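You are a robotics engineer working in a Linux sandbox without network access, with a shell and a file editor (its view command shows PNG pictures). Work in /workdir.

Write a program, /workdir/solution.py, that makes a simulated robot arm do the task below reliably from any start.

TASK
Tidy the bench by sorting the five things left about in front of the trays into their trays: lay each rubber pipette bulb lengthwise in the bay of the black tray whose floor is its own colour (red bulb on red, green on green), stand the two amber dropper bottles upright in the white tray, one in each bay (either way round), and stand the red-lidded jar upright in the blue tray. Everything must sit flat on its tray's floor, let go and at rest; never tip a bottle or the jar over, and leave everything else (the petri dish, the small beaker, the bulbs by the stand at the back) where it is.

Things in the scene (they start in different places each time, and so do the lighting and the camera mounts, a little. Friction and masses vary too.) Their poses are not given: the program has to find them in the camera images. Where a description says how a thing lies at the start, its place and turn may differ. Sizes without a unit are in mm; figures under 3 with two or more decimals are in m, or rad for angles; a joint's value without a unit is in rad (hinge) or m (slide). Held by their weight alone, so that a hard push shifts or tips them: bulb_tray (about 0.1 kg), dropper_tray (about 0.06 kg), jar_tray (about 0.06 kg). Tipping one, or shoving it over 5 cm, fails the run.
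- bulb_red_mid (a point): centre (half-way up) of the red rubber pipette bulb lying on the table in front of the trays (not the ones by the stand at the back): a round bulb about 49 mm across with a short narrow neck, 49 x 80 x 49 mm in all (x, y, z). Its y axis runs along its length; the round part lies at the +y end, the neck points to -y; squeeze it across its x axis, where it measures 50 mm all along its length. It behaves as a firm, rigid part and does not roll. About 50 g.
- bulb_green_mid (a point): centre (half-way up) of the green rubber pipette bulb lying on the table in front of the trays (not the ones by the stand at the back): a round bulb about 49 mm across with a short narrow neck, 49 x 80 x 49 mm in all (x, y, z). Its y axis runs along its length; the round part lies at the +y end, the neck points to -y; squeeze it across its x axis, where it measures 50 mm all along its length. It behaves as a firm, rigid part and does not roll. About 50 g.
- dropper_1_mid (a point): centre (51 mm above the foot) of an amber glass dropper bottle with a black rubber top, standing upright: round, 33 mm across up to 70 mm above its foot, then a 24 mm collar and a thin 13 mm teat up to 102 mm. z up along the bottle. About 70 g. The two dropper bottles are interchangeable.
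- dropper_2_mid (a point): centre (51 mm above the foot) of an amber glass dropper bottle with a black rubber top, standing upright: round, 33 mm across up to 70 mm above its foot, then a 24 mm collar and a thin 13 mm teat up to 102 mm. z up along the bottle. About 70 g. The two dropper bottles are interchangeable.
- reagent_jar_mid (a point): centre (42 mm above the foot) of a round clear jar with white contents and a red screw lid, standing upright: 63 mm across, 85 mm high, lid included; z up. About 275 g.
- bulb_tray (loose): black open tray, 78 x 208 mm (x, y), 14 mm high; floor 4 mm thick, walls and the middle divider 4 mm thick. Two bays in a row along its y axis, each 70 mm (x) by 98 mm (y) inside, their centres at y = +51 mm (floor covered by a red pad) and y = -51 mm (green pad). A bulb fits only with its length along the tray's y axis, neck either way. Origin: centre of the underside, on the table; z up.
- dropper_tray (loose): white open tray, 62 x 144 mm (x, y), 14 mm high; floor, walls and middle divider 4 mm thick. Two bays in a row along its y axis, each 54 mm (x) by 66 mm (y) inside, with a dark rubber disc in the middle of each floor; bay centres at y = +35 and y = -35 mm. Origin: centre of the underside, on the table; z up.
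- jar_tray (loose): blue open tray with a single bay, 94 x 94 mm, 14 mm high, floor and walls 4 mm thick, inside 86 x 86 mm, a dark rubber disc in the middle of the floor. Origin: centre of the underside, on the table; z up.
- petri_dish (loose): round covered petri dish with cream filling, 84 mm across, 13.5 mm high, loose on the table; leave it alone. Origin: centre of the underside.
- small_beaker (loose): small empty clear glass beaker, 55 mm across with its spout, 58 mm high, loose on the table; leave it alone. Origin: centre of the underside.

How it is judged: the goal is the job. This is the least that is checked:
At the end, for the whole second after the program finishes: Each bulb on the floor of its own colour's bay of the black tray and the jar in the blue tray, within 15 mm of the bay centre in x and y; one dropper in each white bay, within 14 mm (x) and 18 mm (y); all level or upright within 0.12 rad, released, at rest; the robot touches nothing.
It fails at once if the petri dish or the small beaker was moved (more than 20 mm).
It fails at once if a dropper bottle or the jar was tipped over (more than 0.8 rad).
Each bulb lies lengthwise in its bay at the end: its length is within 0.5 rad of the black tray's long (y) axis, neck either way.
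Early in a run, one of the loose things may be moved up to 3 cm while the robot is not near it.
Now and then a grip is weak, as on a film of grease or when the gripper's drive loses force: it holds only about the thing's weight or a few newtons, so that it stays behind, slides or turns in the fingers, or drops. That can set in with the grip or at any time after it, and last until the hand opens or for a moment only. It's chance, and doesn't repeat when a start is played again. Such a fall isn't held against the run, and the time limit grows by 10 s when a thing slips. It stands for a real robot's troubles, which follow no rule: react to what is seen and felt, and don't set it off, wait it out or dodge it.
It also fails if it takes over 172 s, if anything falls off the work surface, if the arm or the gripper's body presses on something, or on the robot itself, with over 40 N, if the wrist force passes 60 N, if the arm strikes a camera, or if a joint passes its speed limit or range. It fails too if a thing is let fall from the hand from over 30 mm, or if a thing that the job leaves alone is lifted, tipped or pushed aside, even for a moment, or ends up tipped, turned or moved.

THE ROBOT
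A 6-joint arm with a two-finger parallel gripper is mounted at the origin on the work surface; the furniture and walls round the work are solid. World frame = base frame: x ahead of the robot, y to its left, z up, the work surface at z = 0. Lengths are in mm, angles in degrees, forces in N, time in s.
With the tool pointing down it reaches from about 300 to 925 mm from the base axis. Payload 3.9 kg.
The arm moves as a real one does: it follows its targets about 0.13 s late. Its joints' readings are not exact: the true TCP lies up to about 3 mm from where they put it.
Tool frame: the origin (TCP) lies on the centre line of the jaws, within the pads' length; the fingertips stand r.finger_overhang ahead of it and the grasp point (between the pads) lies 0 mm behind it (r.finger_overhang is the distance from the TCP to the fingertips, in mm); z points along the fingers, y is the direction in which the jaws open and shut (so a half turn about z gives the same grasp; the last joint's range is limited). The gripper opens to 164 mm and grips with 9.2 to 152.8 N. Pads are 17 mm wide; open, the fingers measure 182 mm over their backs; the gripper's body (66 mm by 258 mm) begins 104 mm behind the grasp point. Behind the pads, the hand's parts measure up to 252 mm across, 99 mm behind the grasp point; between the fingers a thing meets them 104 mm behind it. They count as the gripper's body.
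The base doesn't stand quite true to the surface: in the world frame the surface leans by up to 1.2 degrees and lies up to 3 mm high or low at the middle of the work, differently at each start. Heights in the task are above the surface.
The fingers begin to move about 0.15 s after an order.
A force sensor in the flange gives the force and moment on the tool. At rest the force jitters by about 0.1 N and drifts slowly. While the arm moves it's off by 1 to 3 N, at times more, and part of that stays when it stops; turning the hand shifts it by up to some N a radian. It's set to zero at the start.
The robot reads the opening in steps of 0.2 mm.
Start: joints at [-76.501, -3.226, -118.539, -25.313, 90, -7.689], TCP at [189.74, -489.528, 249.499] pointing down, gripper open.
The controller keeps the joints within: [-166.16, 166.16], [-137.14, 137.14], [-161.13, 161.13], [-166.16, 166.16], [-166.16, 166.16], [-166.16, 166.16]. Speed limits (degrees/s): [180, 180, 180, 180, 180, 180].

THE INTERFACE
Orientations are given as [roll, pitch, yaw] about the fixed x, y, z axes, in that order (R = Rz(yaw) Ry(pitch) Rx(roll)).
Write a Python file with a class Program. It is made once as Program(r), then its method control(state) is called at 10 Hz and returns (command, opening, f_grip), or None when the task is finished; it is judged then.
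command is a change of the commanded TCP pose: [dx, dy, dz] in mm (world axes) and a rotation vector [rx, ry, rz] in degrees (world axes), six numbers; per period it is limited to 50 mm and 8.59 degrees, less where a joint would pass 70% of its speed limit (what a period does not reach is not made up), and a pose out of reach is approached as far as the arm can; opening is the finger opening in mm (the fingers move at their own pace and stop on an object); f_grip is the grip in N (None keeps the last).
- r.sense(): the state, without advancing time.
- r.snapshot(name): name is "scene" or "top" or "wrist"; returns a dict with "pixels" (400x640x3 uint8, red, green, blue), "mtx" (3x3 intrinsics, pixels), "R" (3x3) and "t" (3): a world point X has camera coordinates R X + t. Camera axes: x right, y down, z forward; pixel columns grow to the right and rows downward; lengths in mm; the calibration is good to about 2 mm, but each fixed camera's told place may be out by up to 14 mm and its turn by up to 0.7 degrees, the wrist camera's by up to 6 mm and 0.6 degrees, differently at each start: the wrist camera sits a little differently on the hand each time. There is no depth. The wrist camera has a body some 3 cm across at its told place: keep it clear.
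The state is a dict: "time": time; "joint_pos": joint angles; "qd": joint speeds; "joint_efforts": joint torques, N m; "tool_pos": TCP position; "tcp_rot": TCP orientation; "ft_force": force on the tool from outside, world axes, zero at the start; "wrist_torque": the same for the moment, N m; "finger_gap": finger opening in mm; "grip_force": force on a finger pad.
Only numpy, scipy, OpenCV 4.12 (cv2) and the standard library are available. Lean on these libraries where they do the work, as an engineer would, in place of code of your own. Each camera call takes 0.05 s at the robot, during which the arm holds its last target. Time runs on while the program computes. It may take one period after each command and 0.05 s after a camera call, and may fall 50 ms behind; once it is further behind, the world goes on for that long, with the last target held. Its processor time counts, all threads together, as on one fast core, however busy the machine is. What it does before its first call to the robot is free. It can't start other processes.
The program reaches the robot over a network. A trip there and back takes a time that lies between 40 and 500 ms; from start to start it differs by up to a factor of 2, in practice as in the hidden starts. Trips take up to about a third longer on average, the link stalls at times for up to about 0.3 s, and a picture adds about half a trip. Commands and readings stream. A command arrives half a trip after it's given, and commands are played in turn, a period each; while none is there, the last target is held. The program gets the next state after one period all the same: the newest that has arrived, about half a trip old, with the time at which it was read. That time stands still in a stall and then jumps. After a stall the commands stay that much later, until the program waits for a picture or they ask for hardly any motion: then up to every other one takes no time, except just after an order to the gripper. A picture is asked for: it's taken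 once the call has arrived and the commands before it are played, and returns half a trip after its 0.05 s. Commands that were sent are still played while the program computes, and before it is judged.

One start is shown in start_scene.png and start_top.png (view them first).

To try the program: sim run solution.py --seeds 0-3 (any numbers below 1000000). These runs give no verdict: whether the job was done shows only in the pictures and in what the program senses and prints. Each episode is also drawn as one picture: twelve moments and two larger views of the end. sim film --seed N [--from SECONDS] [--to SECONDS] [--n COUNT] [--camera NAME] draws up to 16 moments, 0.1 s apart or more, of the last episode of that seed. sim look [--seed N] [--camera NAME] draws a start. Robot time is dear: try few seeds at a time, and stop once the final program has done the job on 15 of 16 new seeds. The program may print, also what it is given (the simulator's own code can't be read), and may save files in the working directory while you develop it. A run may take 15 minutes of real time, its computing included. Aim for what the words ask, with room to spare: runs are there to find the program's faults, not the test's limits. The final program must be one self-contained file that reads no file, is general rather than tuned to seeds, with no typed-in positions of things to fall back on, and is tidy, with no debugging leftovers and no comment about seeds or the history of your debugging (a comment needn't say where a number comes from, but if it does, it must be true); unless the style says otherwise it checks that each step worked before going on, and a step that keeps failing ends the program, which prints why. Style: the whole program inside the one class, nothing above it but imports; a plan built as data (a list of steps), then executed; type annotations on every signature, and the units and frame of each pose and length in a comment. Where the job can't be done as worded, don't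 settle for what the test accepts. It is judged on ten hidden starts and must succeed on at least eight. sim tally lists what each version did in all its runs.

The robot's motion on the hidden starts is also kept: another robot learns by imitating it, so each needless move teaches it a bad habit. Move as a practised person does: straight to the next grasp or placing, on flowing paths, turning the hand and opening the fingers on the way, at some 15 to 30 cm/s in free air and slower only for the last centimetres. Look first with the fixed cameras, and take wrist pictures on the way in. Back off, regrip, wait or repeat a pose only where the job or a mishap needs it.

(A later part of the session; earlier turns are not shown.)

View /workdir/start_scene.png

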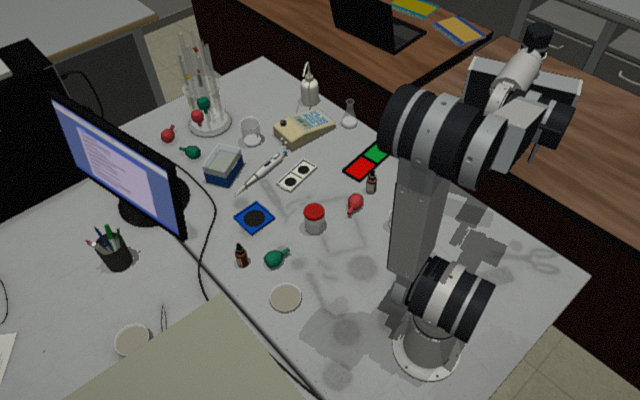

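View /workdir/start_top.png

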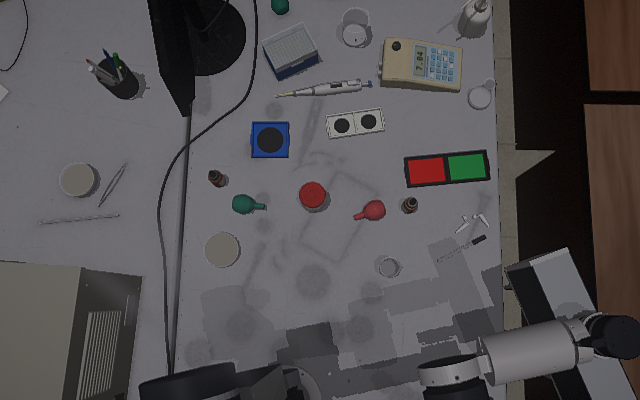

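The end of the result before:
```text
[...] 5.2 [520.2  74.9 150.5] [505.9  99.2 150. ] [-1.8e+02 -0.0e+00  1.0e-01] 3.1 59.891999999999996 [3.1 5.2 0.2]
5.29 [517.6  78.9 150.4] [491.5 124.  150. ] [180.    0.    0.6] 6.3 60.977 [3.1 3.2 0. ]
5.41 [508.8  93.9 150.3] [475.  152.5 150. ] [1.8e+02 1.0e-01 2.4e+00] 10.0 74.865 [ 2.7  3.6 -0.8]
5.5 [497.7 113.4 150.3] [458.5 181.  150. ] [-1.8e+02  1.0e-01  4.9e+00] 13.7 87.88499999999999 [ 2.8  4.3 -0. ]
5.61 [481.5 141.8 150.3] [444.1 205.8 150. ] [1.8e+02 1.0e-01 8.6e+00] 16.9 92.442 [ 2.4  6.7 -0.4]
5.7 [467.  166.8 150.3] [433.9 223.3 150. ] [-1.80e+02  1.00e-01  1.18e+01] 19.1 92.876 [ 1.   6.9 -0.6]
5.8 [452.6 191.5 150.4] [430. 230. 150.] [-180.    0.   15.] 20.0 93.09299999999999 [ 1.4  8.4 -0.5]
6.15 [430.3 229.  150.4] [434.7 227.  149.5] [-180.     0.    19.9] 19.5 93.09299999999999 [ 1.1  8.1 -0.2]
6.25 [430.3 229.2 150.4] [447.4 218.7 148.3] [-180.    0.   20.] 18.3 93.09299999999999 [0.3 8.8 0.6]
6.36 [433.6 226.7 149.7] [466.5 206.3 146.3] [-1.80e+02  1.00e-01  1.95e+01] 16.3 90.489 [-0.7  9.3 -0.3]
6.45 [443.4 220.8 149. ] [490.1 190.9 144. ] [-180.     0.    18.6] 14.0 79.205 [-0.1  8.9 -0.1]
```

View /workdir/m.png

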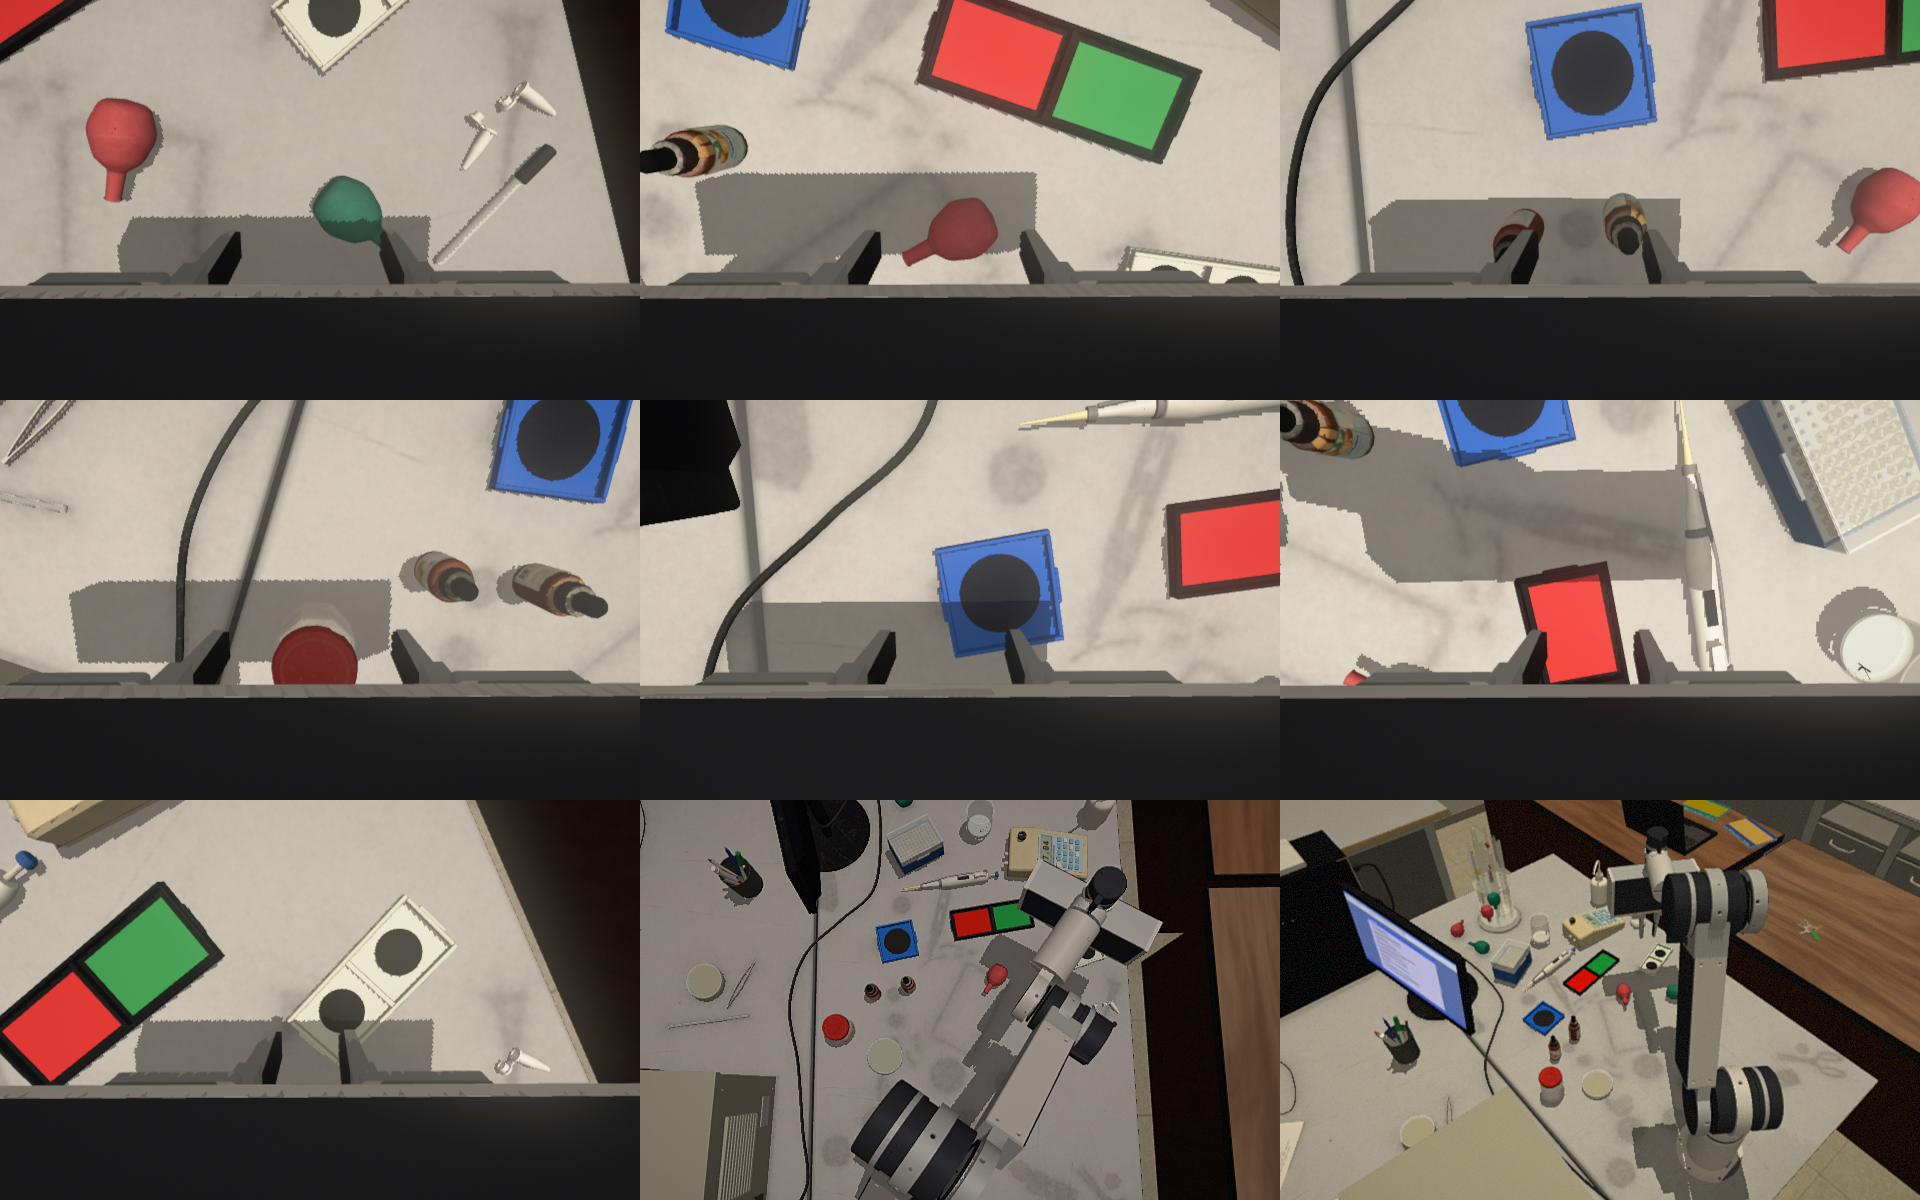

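```bash
cd /workdir; python3 -c "
import cv2,numpy as np,pickle
P,L=pickle.load(open('d/survey.pkl','rb'))
def c(i,x,y,w=200,h=125): return cv2.resize(P[i]['pixels'][y:y+h,x:x+w,::-1],(800,500),interpolation=cv2.INTER_CUBIC)
im=[c(4,0,90),c(6,410,120),c(5,200,170),c(6,200,180),c(3,30,90),c(3,210,170),c(7,260,130),c(9,230,180)]
cv2.imwrite('m.png',np.vstack([np.hstack(im[i:i+2]) for i in (0,2,4,6)]))
from scipy.spatial.transform import Rotation as Ro
for p in P:
  if p['name']=='wrist':
    T=Ro.from_euler('xyz',p['st']['tcp_rot'],degrees=True).as_matrix(); C=-p['R'].T@p['t']
    print(T.T@(C-p['st']['tool_pos']), Ro.from_matrix(p['R']@T).as_rotvec(degrees=True))
"
```

View /workdir/m.png

```text
[  81.35936336    3.22106678 -222.31462738] [ 10.56525414  10.55011889 -89.4962329 ]
[  78.50695149    8.55360575 -223.97899188] [ 10.52562765  10.66923337 -90.24537055]
[  73.79658349    9.0734555  -222.37917711] [ 10.4283981   10.78343227 -91.60714033]
[  83.20979077   10.60304633 -221.46201074] [ 10.65054359  10.40110335 -88.23189473]
[  83.63239631   16.97991523 -222.23482783] [ 10.4863803   10.72475943 -90.82701986]
[  74.69959249   -2.24451302 -223.12967314] [ 10.58954011  10.45202376 -88.80984684]
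[  83.94171324    4.14640541 -222.31194248] [ 10.48993173  10.69452499 -90.72930754]
[ 8.10611371e+01 -9.93013534e-02 -2.22188102e+02] [ 10.62878989  10.44434155 -88.559078  ]
```

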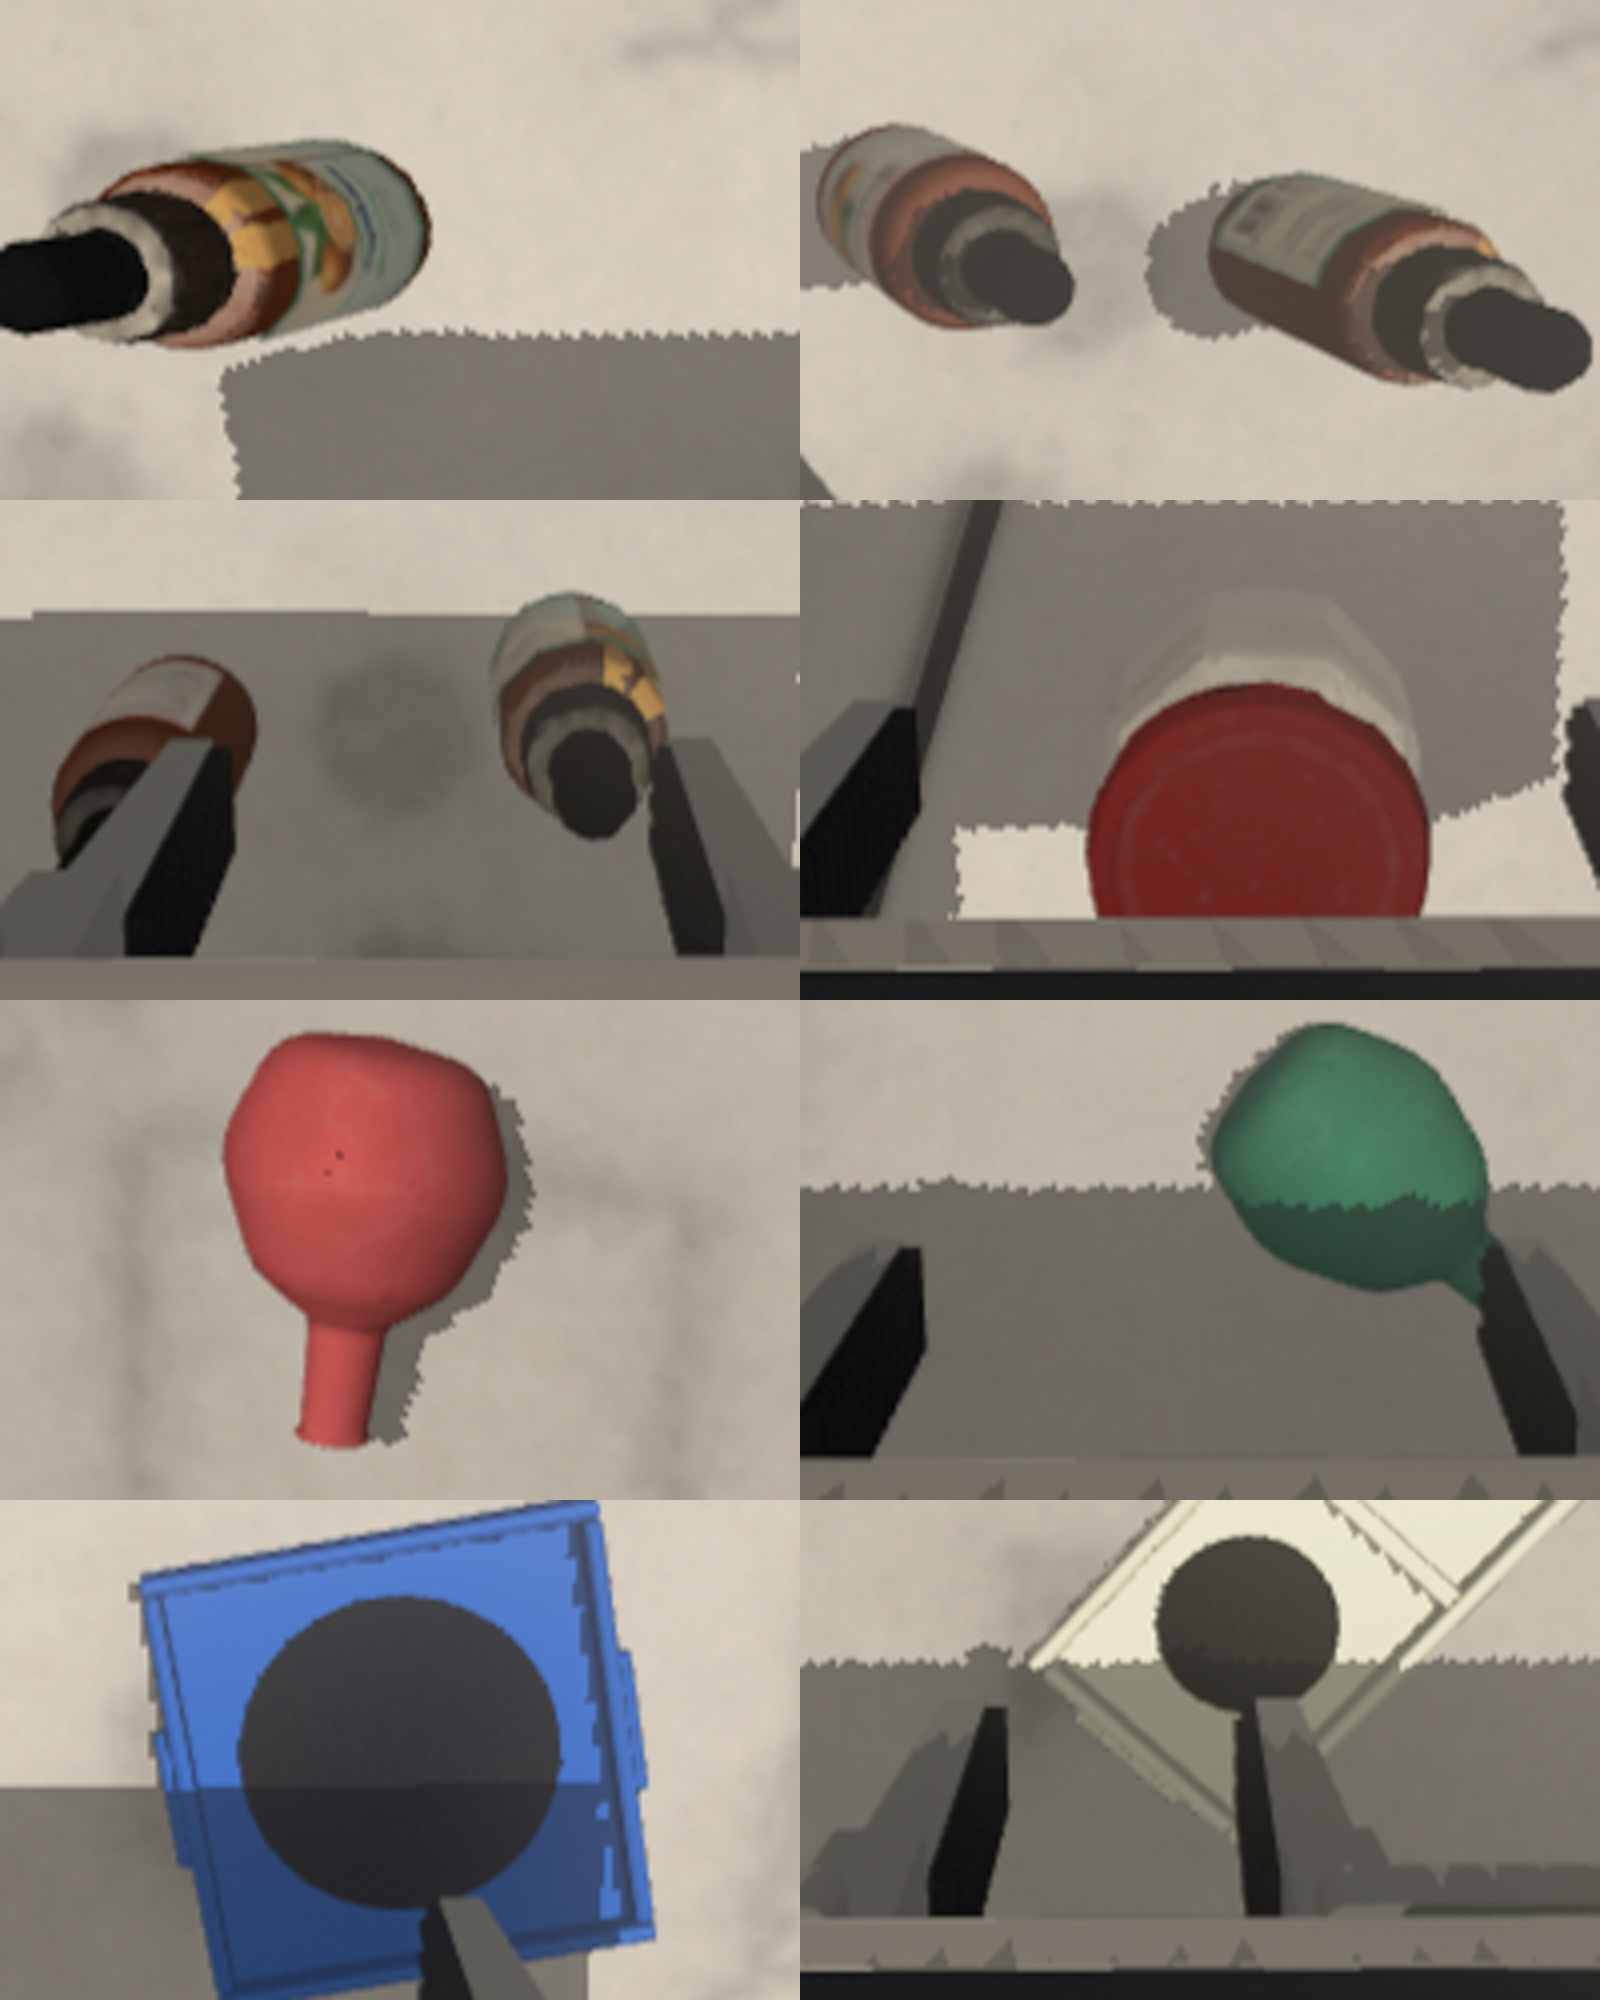

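```bash
cd /workdir; cat > meas.py <<'E'
import cv2,numpy as np,pickle
P,L=pickle.load(open('d/survey.pkl','rb'))
def ray(s,u,v): return -s['R'].T@s['t'], s['R'].T@np.linalg.solve(s['mtx'],[u,v,1])
def bp(s,u,v,z):
    c,r=ray(s,u,v); return c+r*(z-c[2])/r[2]
def tri(obs):
    A=0;b=0
    for s,u,v in obs:
        c,r=ray(s,u,v); r/=np.linalg.norm(r); M=np.eye(3)-np.outer(r,r); A=A+M;b=b+M@c
    return np.linalg.solve(A,b).round()
def rect(s,u,v,z,ang=0,w=50):
    c=bp(s,u,v,z); g=np.linspace(-w,w,600); a,b=np.meshgrid(g,-g); q=(a+1j*b)*np.exp(1j*np.radians(ang))
    X=np.stack([c[0]+q.real,c[1]+q.imag,z+0*a],-1); x=(X@s['R'].T+s['t'])@s['mtx'].T
    im=cv2.remap(s['pixels'][...,::-1].copy(),(x[...,0]/x[...,2]).astype('f'),(x[...,1]/x[...,2]).astype('f'),cv2.INTER_CUBIC)
    for k in range(0,600,60): im[k,::4]=255; im[::4,k]=255
    print(c.round(1)); return im
im=[rect(P[3],119,148,24.5,-119),rect(P[4],312,234,24.5,-119),rect(P[0],347,176,24.5,-119),rect(P[5],312,73,4,-80),rect(P[9],398,152,4,-75),rect(P[4],482,102,4,-80,60)]
cv2.imwrite('m.png',np.vstack([np.hstack(im[:3]),np.hstack(im[3:])]))
print('monitor low',tri([(P[0],178,110),(P[1],193,232)]),tri([(P[0],178,110),(P[7],100,107)]),'top',tri([(P[0],150,60),(P[1],182,158)]))
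print('flask top',tri([(P[0],476,76),(P[1],360,100)]),'wash',tri([(P[0],462,5),(P[1],318,75)]),'meter',tri([(P[0],381,36),(P[1],292,120)]))
print('teat',tri([(P[5],349,241),(P[6],600,206)]),'disc',tri([(P[5],312,73),(P[7],360,193),(P[6],559,38)]))
E
python3 meas.py
```

View /workdir/m.png

```text
[ 526.6 -152.1   24.5]
[ 523.9 -157.    24.5]
[ 512.2 -142.4   24.5]
[620.3  72.1   4. ]
[ 587.4 -411.4    4. ]
[ 679.3 -230.7    4. ]
monitor low [685. 275.  45.] [690. 278.  18.] top [687. 245. 335.]
flask top [ 731. -442.  126.] wash [ 903. -407.  149.] meter [ 854. -231.   75.]
teat [505.  41.  96.] disc [619.  71.   3.]
```

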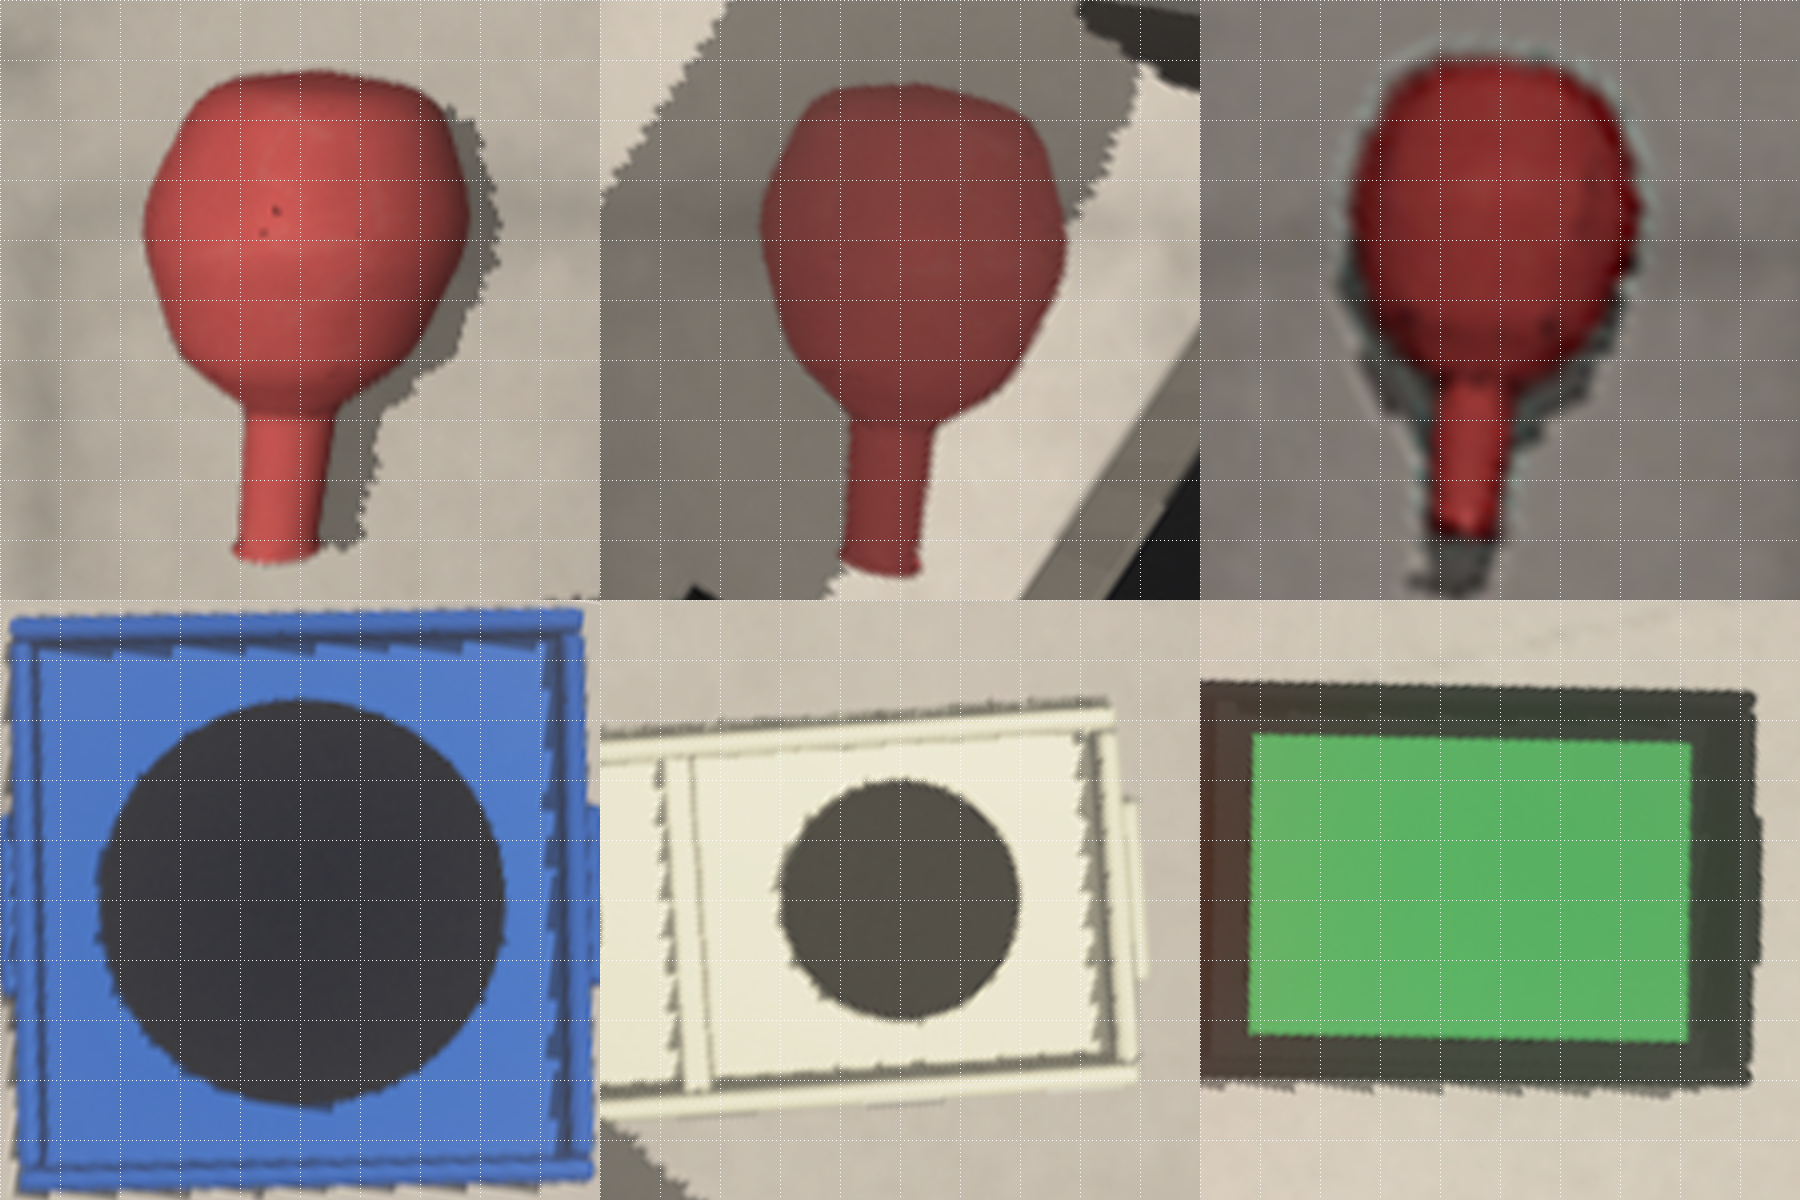

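```bash
cd /workdir; cat > solution.py <<'E'
import itertools
from types import SimpleNamespace as Record
from typing import Any, Generator, Iterator, Optional

import cv2
import numpy as np
from scipy.optimize import least_squares
from scipy.spatial.transform import Rotation


class Program:
    """Sorts two pipette bulbs, two dropper bottles and a jar into their trays.

    Lengths are in mm, angles in rad, forces in N and times in s, unless noted.
    A "spot" is [x, y, yaw] of something resting on the bench, world frame.
    A "pose" is [x, y, z, yaw] of the TCP, world frame, with the fingers pointing down.
    A "frame" is a 4x4 matrix from something's own coordinates to the world's.
    A "height" is measured from the bench surface.
    """

    Command = tuple[list[float], float, float]    # TCP change (mm, degrees), opening, grip
    Motion = Generator[Command, None, Any]

    class Mishap(Exception):
        """A step did not have the result it should."""

    PERIOD = 0.1
    SPEED = 280.0            # mm/s in free air
    TURN_SPEED = 1.2         # rad/s
    WRIST_RANGE = 2.4        # usable turn of the hand either side of the arm's bearing
    LOOK_HEIGHT = 140.0      # TCP height for the picture before a grasp
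    CLEARANCE = 15.0         # kept below whatever passes over something
    BEAKER_HEIGHT = 58.0     # everything is carried above this, as the glass is not located
    FLOOR = 4.0              # height of a tray's floor
    JAW_MARGIN = 24.0        # opening beyond a thing's width on the way in
    RELEASE_MARGIN = 14.0    # the same when letting go
    TOUCH = 3.0              # rise in upward force that means contact
    MAX_TRIES = 4

    # Weights on log(red, green, blue) whose sum is higher inside an outline than outside.
    RED, GREEN, BLUE = (3.0, -3.0, 0.0), (-4.0, 4.0, 0.0), (-2.5, 0.0, 2.5)
    DARK, NOT_BLUE, AMBER = (-0.8, -0.8, -0.8), (0.0, 0.0, -2.5), (3.0, 0.0, -4.0)

    # Spread of the calibration: top camera, wrist camera (each a rotation vector and a shift
    # in its own frame), then the bench (world z at BENCH_MIDDLE, slopes along x and y).
    SPREAD = np.array([0.006] * 3 + [7.0] * 3 + [0.005] * 3 + [3.0] * 3 + [2.0, 0.01, 0.01])
    BENCH_MIDDLE = np.array([550.0, -80.0])       # x, y, world frame

    def __init__(self, r: Any) -> None:
        self.r = r
        self.trays, self.things, self.bays = self._catalogue()
        self.calibration = np.zeros(len(self.SPREAD))
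        self.sightings: list[Record] = []
        self.fingertips: list[tuple[np.ndarray, np.ndarray]] = []   # told camera frame, ray
        self.state = r.sense()
        self.pose = np.append(self.state["tool_pos"], np.radians(self.state["tcp_rot"][2]))
        self.opening, self.grip = self.state["finger_gap"], 20.0
        self.mount = np.eye(4)                    # tool frame to told wrist camera frame
        self.held: Optional[Record] = None
        self.script = self._run()

    def control(self, state: dict) -> Optional[Command]:
        self.state = state
        return next(self.script, None)

    # ------------------------------------------------------------------ what is on the bench

    @staticmethod
    def _rim(corners: Any, low: float, high: float, colour: tuple, count: int) -> np.ndarray:
        """Outline of an upright prism on an anticlockwise polygon, in the owner's frame.

        One row per point: x, y, outward normal (2), low z, high z, colour weights (3).
        """
        loop = np.vstack([corners, corners[:1]]).astype(float)
        sides = np.diff(loop, axis=0)
        lengths = np.linalg.norm(sides, axis=1)
        run = np.append(0, np.cumsum(lengths))
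        at = (np.arange(count) + 0.5) * run[-1] / count
        along = (sides / lengths[:, None])[np.searchsorted(run, at) - 1]
        return np.column_stack([np.interp(at, run, loop[:, 0]), np.interp(at, run, loop[:, 1]),
                                along[:, 1], -along[:, 0], np.tile([low, high, *colour], (count, 1))])

    def _catalogue(self) -> tuple[list[Record], list[Record], list[Record]]:
        """Trays, things and bays. Each has its own frame: origin mid-underside, z up."""
        def disc(radius: float, y: float = 0.0) -> np.ndarray:
            angle = np.linspace(0, 2 * np.pi, 48, endpoint=False)
            return radius * np.column_stack([np.cos(angle), np.sin(angle)]) + [0, y]

        def box(width: float, length: float, y: float = 0.0) -> np.ndarray:
            return np.array([[1, -1], [1, 1], [-1, 1], [-1, -1]]) * [width / 2, length / 2] + [0, y]

        def item(name: str, size: tuple, turn: float, rims: list, **more: Any) -> Record:
            """`turn` is the yaw after which it looks the same again, 0 if it is round."""
            return Record(name=name, size=np.array(size, float), turn=turn, outline=np.vstack(rims),
                          spot=None, track=0, bay=None, **more)

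        rim = self._rim
        black = item("black tray", (78, 208, 14), 2 * np.pi, [
            rim(box(60, 88, 51), 4, 4, self.RED, 24), rim(box(60, 88, -51), 4, 4, self.GREEN, 24),
            rim(box(78, 208), 0, 14, self.DARK, 32)], hue=self.GREEN, mark=(0, -51, 4))
        white = item("white tray", (62, 144, 14), np.pi, [
            rim(disc(20, y), 4, 4, self.DARK, 24) for y in (35, -35)], hue=self.DARK, mark=(0, 35, 4))
        blue = item("blue tray", (94, 94, 14), np.pi / 2, [
            rim(box(94, 94), 0, 14, self.BLUE, 32), rim(disc(33.5), 4, 4, self.NOT_BLUE, 24)],
            hue=self.BLUE, mark=(40, 0, 4))

        side = np.array([[6.5, -40], [7.5, -16], [19, -7], [25, 14], [19, 35], [12, 39.5]])
        bulb = np.vstack([side, side[::-1] * [-1, 1]])
        things = [item(f"{name} bulb", (50, 80, 49), 2 * np.pi, [rim(bulb, 24, 25, colour, 48)],
                       hue=colour, mark=(0, 12, 25), kind=name, grasp=28.0, grip=15.0)
                  for name, colour in (("red", self.RED), ("green", self.GREEN))]
        things += [item(f"dropper {n}", (33, 33, 102), 0, [
            rim(disc(16.5), 2, 58, self.NOT_BLUE, 32), rim(disc(6.5), 86, 99, self.DARK, 12)],
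            hue=self.AMBER, mark=(0, 0, 55), kind="dropper", grasp=46.0, grip=15.0) for n in (1, 2)]
        things.append(item("jar", (63, 63, 85), 0, [rim(disc(31), 73, 84, self.RED, 40)],
                           hue=self.RED, mark=(0, 0, 85), kind="jar", grasp=50.0, grip=20.0))
        bays = [Record(tray=tray, y=y, kind=kind) for tray, y, kind in (
            (black, 51, "red"), (black, -51, "green"), (white, 35, "dropper"),
            (white, -35, "dropper"), (blue, 0, "jar"))]
        return [black, white, blue], things, bays

    def _bench(self, xy: np.ndarray, calibration: Optional[np.ndarray] = None) -> np.ndarray:
        """World z of the bench surface at world x, y."""
        plane = (self.calibration if calibration is None else calibration)[12:]
        return plane[0] + (xy[..., :2] - self.BENCH_MIDDLE) @ plane[1:]

    def _frames(self, spots: np.ndarray, height: float = 0.0) -> np.ndarray:
        """Frames of something resting at each of the spots, `height` above the bench."""
        spots = np.atleast_2d(spots)
        cos, sin = np.cos(spots[:, 2]), np.sin(spots[:, 2])
        frames = np.tile(np.eye(4), (len(spots), 1, 1))
        frames[:, 0, 0], frames[:, 0, 1], frames[:, 1, 0], frames[:, 1, 1] = cos, -sin, sin, cos
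        frames[:, 2, :2] = self.calibration[13:] @ frames[:, :2, :2]
        frames[:, :2, 2] = -self.calibration[13:]
        frames[:, :2, 3], frames[:, 2, 3] = spots[:, :2], self._bench(spots) + height
        return frames

    @staticmethod
    def _bay_spot(bay: Record) -> np.ndarray:
        x, y, yaw = bay.tray.spot
        return np.array([x - bay.y * np.sin(yaw), y + bay.y * np.cos(yaw), yaw])

    def _rest_height(self, item: Record) -> float:
        return self.FLOOR if item.bay else 0.0

    # ------------------------------------------------------------------ seeing

    @staticmethod
    def _rigid(rotation: np.ndarray, shift: np.ndarray) -> np.ndarray:
        matrix = np.eye(4)
        matrix[:3, :3], matrix[:3, 3] = rotation, shift
        return matrix

    @staticmethod
    def _grid(*axes: Any) -> np.ndarray:
        return np.stack(np.meshgrid(*axes, indexing="ij"), -1).reshape(-1, len(axes))

    def _camera_error(self, wrist: bool, calibration: np.ndarray) -> np.ndarray:
        """Told camera frame to true camera frame."""
        error = calibration[6:12] if wrist else calibration[:6]
        return self._rigid(cv2.Rodrigues(error[:3])[0], error[3:])

    def _picture(self, name: str) -> Record:
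        """A picture; `told` and `camera` take world to camera coordinates, as told and corrected."""
        shot = self.r.snapshot(name)
        self.state = self.r.sense()
        told, wrist = self._rigid(shot["R"], shot["t"]), name == "wrist"
        pixels = np.log(cv2.GaussianBlur(shot["pixels"].astype(np.float32), (0, 0), 0.6) + 12)
        return Record(pixels=pixels, lens=np.asarray(shot["mtx"]), told=told, wrist=wrist,
                      camera=self._camera_error(wrist, self.calibration) @ told,
                      tool=np.linalg.inv(told) @ self.mount)

    @staticmethod
    def _project(view: Record, frame: np.ndarray, points: np.ndarray) -> np.ndarray:
        """Pixels of points given in `frame`."""
        matrix = view.lens @ (view.camera @ frame)[:3]
        image = points @ matrix[:, :3].T + matrix[:, 3]
        return image[..., :2] / image[..., 2:]

    def _visible(self, view: Record, target: Record) -> np.ndarray:
        """Mask of the pixels where neither the hand nor a sorted or held thing hides `target`."""
        solids = []                               # (frame, corner points)
        if view.wrist:
            jaw, tip = self.state["finger_gap"] / 2, self.r.finger_overhang
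            finger = np.vstack([self._grid([-10, 10], [jaw - 2, jaw + 11], [tip + 1]),
                                self._grid([-14, 16], [jaw - 2, jaw + 46], [-99])])
            solids = [(view.tool, finger), (view.tool, finger * [1, -1, 1]),
                      (view.tool, self._grid([-60, 27], [-129, 129], [-99]))]
        for thing in self.things:
            width, length, top = thing.size + 4
            if thing is self.held and thing is not target:
                solids.append((view.tool, self._grid([-length / 2, length / 2], [-width / 2, width / 2],
                                                     [thing.grasp, thing.grasp - top])))
            elif thing.bay and thing is not target:
                solids.append((self._frames(thing.spot)[0],
                               self._grid([-width / 2, width / 2], [-length / 2, length / 2], [4, top])))
        mask = np.ones(view.pixels.shape[:2], np.uint8)
        for frame, points in solids:
            cv2.fillConvexPoly(mask, cv2.convexHull(self._project(view, frame, points).astype(np.int32)), 0)
        return mask

    def _edges(self, view: Record, mask: np.ndarray, outline: np.ndarray, frames: np.ndarray,
               reach: float) -> tuple[np.ndarray, np.ndarray]:
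        """Contrast (-1 to 1) from `reach` inside to `reach` outside each outline point, for the
        outline put in each frame, and whether the point can be seen."""
        point, normal = outline[:, :2], outline[:, 2:4]
        local = view.camera @ frames
        eye = -np.einsum("nij,ni->nj", local[:, :3, :2], local[:, :3, 3])
        facing = eye @ normal.T > (point * normal).sum(1)
        z = np.where(facing, outline[:, 4], outline[:, 5]).astype(np.float32)
        matrix = (view.lens @ local[:, :3]).astype(np.float32)
        origin = matrix[:, :, 2:3] * z[:, None] + matrix[:, :, 3:]
        contrast, seen = 0.0, True
        for sign in (1, -1):
            image = matrix[:, :, :2] @ (point - sign * reach * normal).T.astype(np.float32) + origin
            u, v = image[:, 0] / image[:, 2], image[:, 1] / image[:, 2]
            sample = cv2.remap(view.pixels, u, v, cv2.INTER_LINEAR)
            contrast = contrast + sign * np.einsum("npc,pc->np", sample, outline[:, 6:].astype(np.float32))
            seen = seen & (cv2.remap(mask, u, v, cv2.INTER_NEAREST) > 0)
        return np.tanh(contrast) * seen, seen

    def _match(self, view: Record, item: Record, guesses: np.ndarray) -> Optional[Record]:
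        """The spot, starting from guesses some 4 mm apart, where the outline fits the picture."""
        mask, height = self._visible(view, item), self._rest_height(item)
        pixel = (view.camera @ np.append(guesses[0, :2], [0, 1]))[2] / view.lens[0, 0]

        def rate(spots: np.ndarray, reach: float) -> np.ndarray:
            contrast, seen = self._edges(view, mask, item.outline, self._frames(spots, height), reach)
            return contrast.sum(1) / (seen.sum(1) + 0.3 * len(item.outline))

        spot = guesses[rate(guesses, 4.0).argmax()]
        for step in (1.6, 0.6):
            shifts = step * np.arange(-3, 4)
            spots = spot + self._grid(shifts, shifts, shifts[1:-1] * 3 / item.size[1] if item.turn else [0])
            rating = rate(spots, max(step * 1.5, pixel * 1.1))
            spot = np.average(spots, axis=0, weights=np.exp((rating - rating.max()) * 100))
        contrast, seen = self._edges(view, mask, item.outline, self._frames(spot, height), max(2.0, pixel))
        if seen.mean() < 0.2 or contrast.sum() < 0.45 * seen.sum():
            return None
        return Record(spot=spot, seen=seen[0], quality=contrast.sum() / seen.sum())

    def _search(self, view: Record, item: Record, taken: list[Record]) -> Optional[Record]:
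        """Looks for `item` all over the bench within reach, wherever its colour shows."""
        places = self._grid(np.arange(250, 800, 4.0), np.arange(-520, 400, 4.0), [item.mark[2]])
        pixels = self._project(view, np.eye(4), places).astype(np.float32)
        hue = view.pixels @ np.float32(item.hue)
        hue = cv2.remap(hue - np.median(hue), pixels[None, :, 0].reshape(-1, 230),
                        pixels[None, :, 1].reshape(-1, 230), cv2.INTER_LINEAR)
        coloured = (hue > 1.2).astype(np.uint8)
        if item.kind_is_dropper if False else item.hue is self.AMBER:
            coloured = cv2.dilate(coloured, np.ones((7, 7)))
        else:
            depth = cv2.distanceTransform(coloured, cv2.DIST_L2, 5)
            coloured = (depth > 0) & (depth >= cv2.dilate(depth, np.ones((5, 5))) - 1) & (depth < 10)
            coloured &= depth > (1 if item.hue is self.BLUE else 3)
        places = places[coloured.ravel() > 0, :2]
        for other in taken:
            places = places[np.linalg.norm(places - other.spot[:2], axis=1) > other.size[0] * 0.8]
        if not len(places):
            return None
        yaws = np.arange(0, item.turn or 0.01, 9 / item.size[1])
        marks = complex(*item.mark[:2]) * np.exp(1j * yaws)
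        guesses = np.column_stack([(places[:, :1] - marks.real).ravel(), (places[:, 1:] - marks.imag).ravel(),
                                   np.tile(yaws, len(places))])
        return self._match(view, item, guesses[:32000])
E
echo
```

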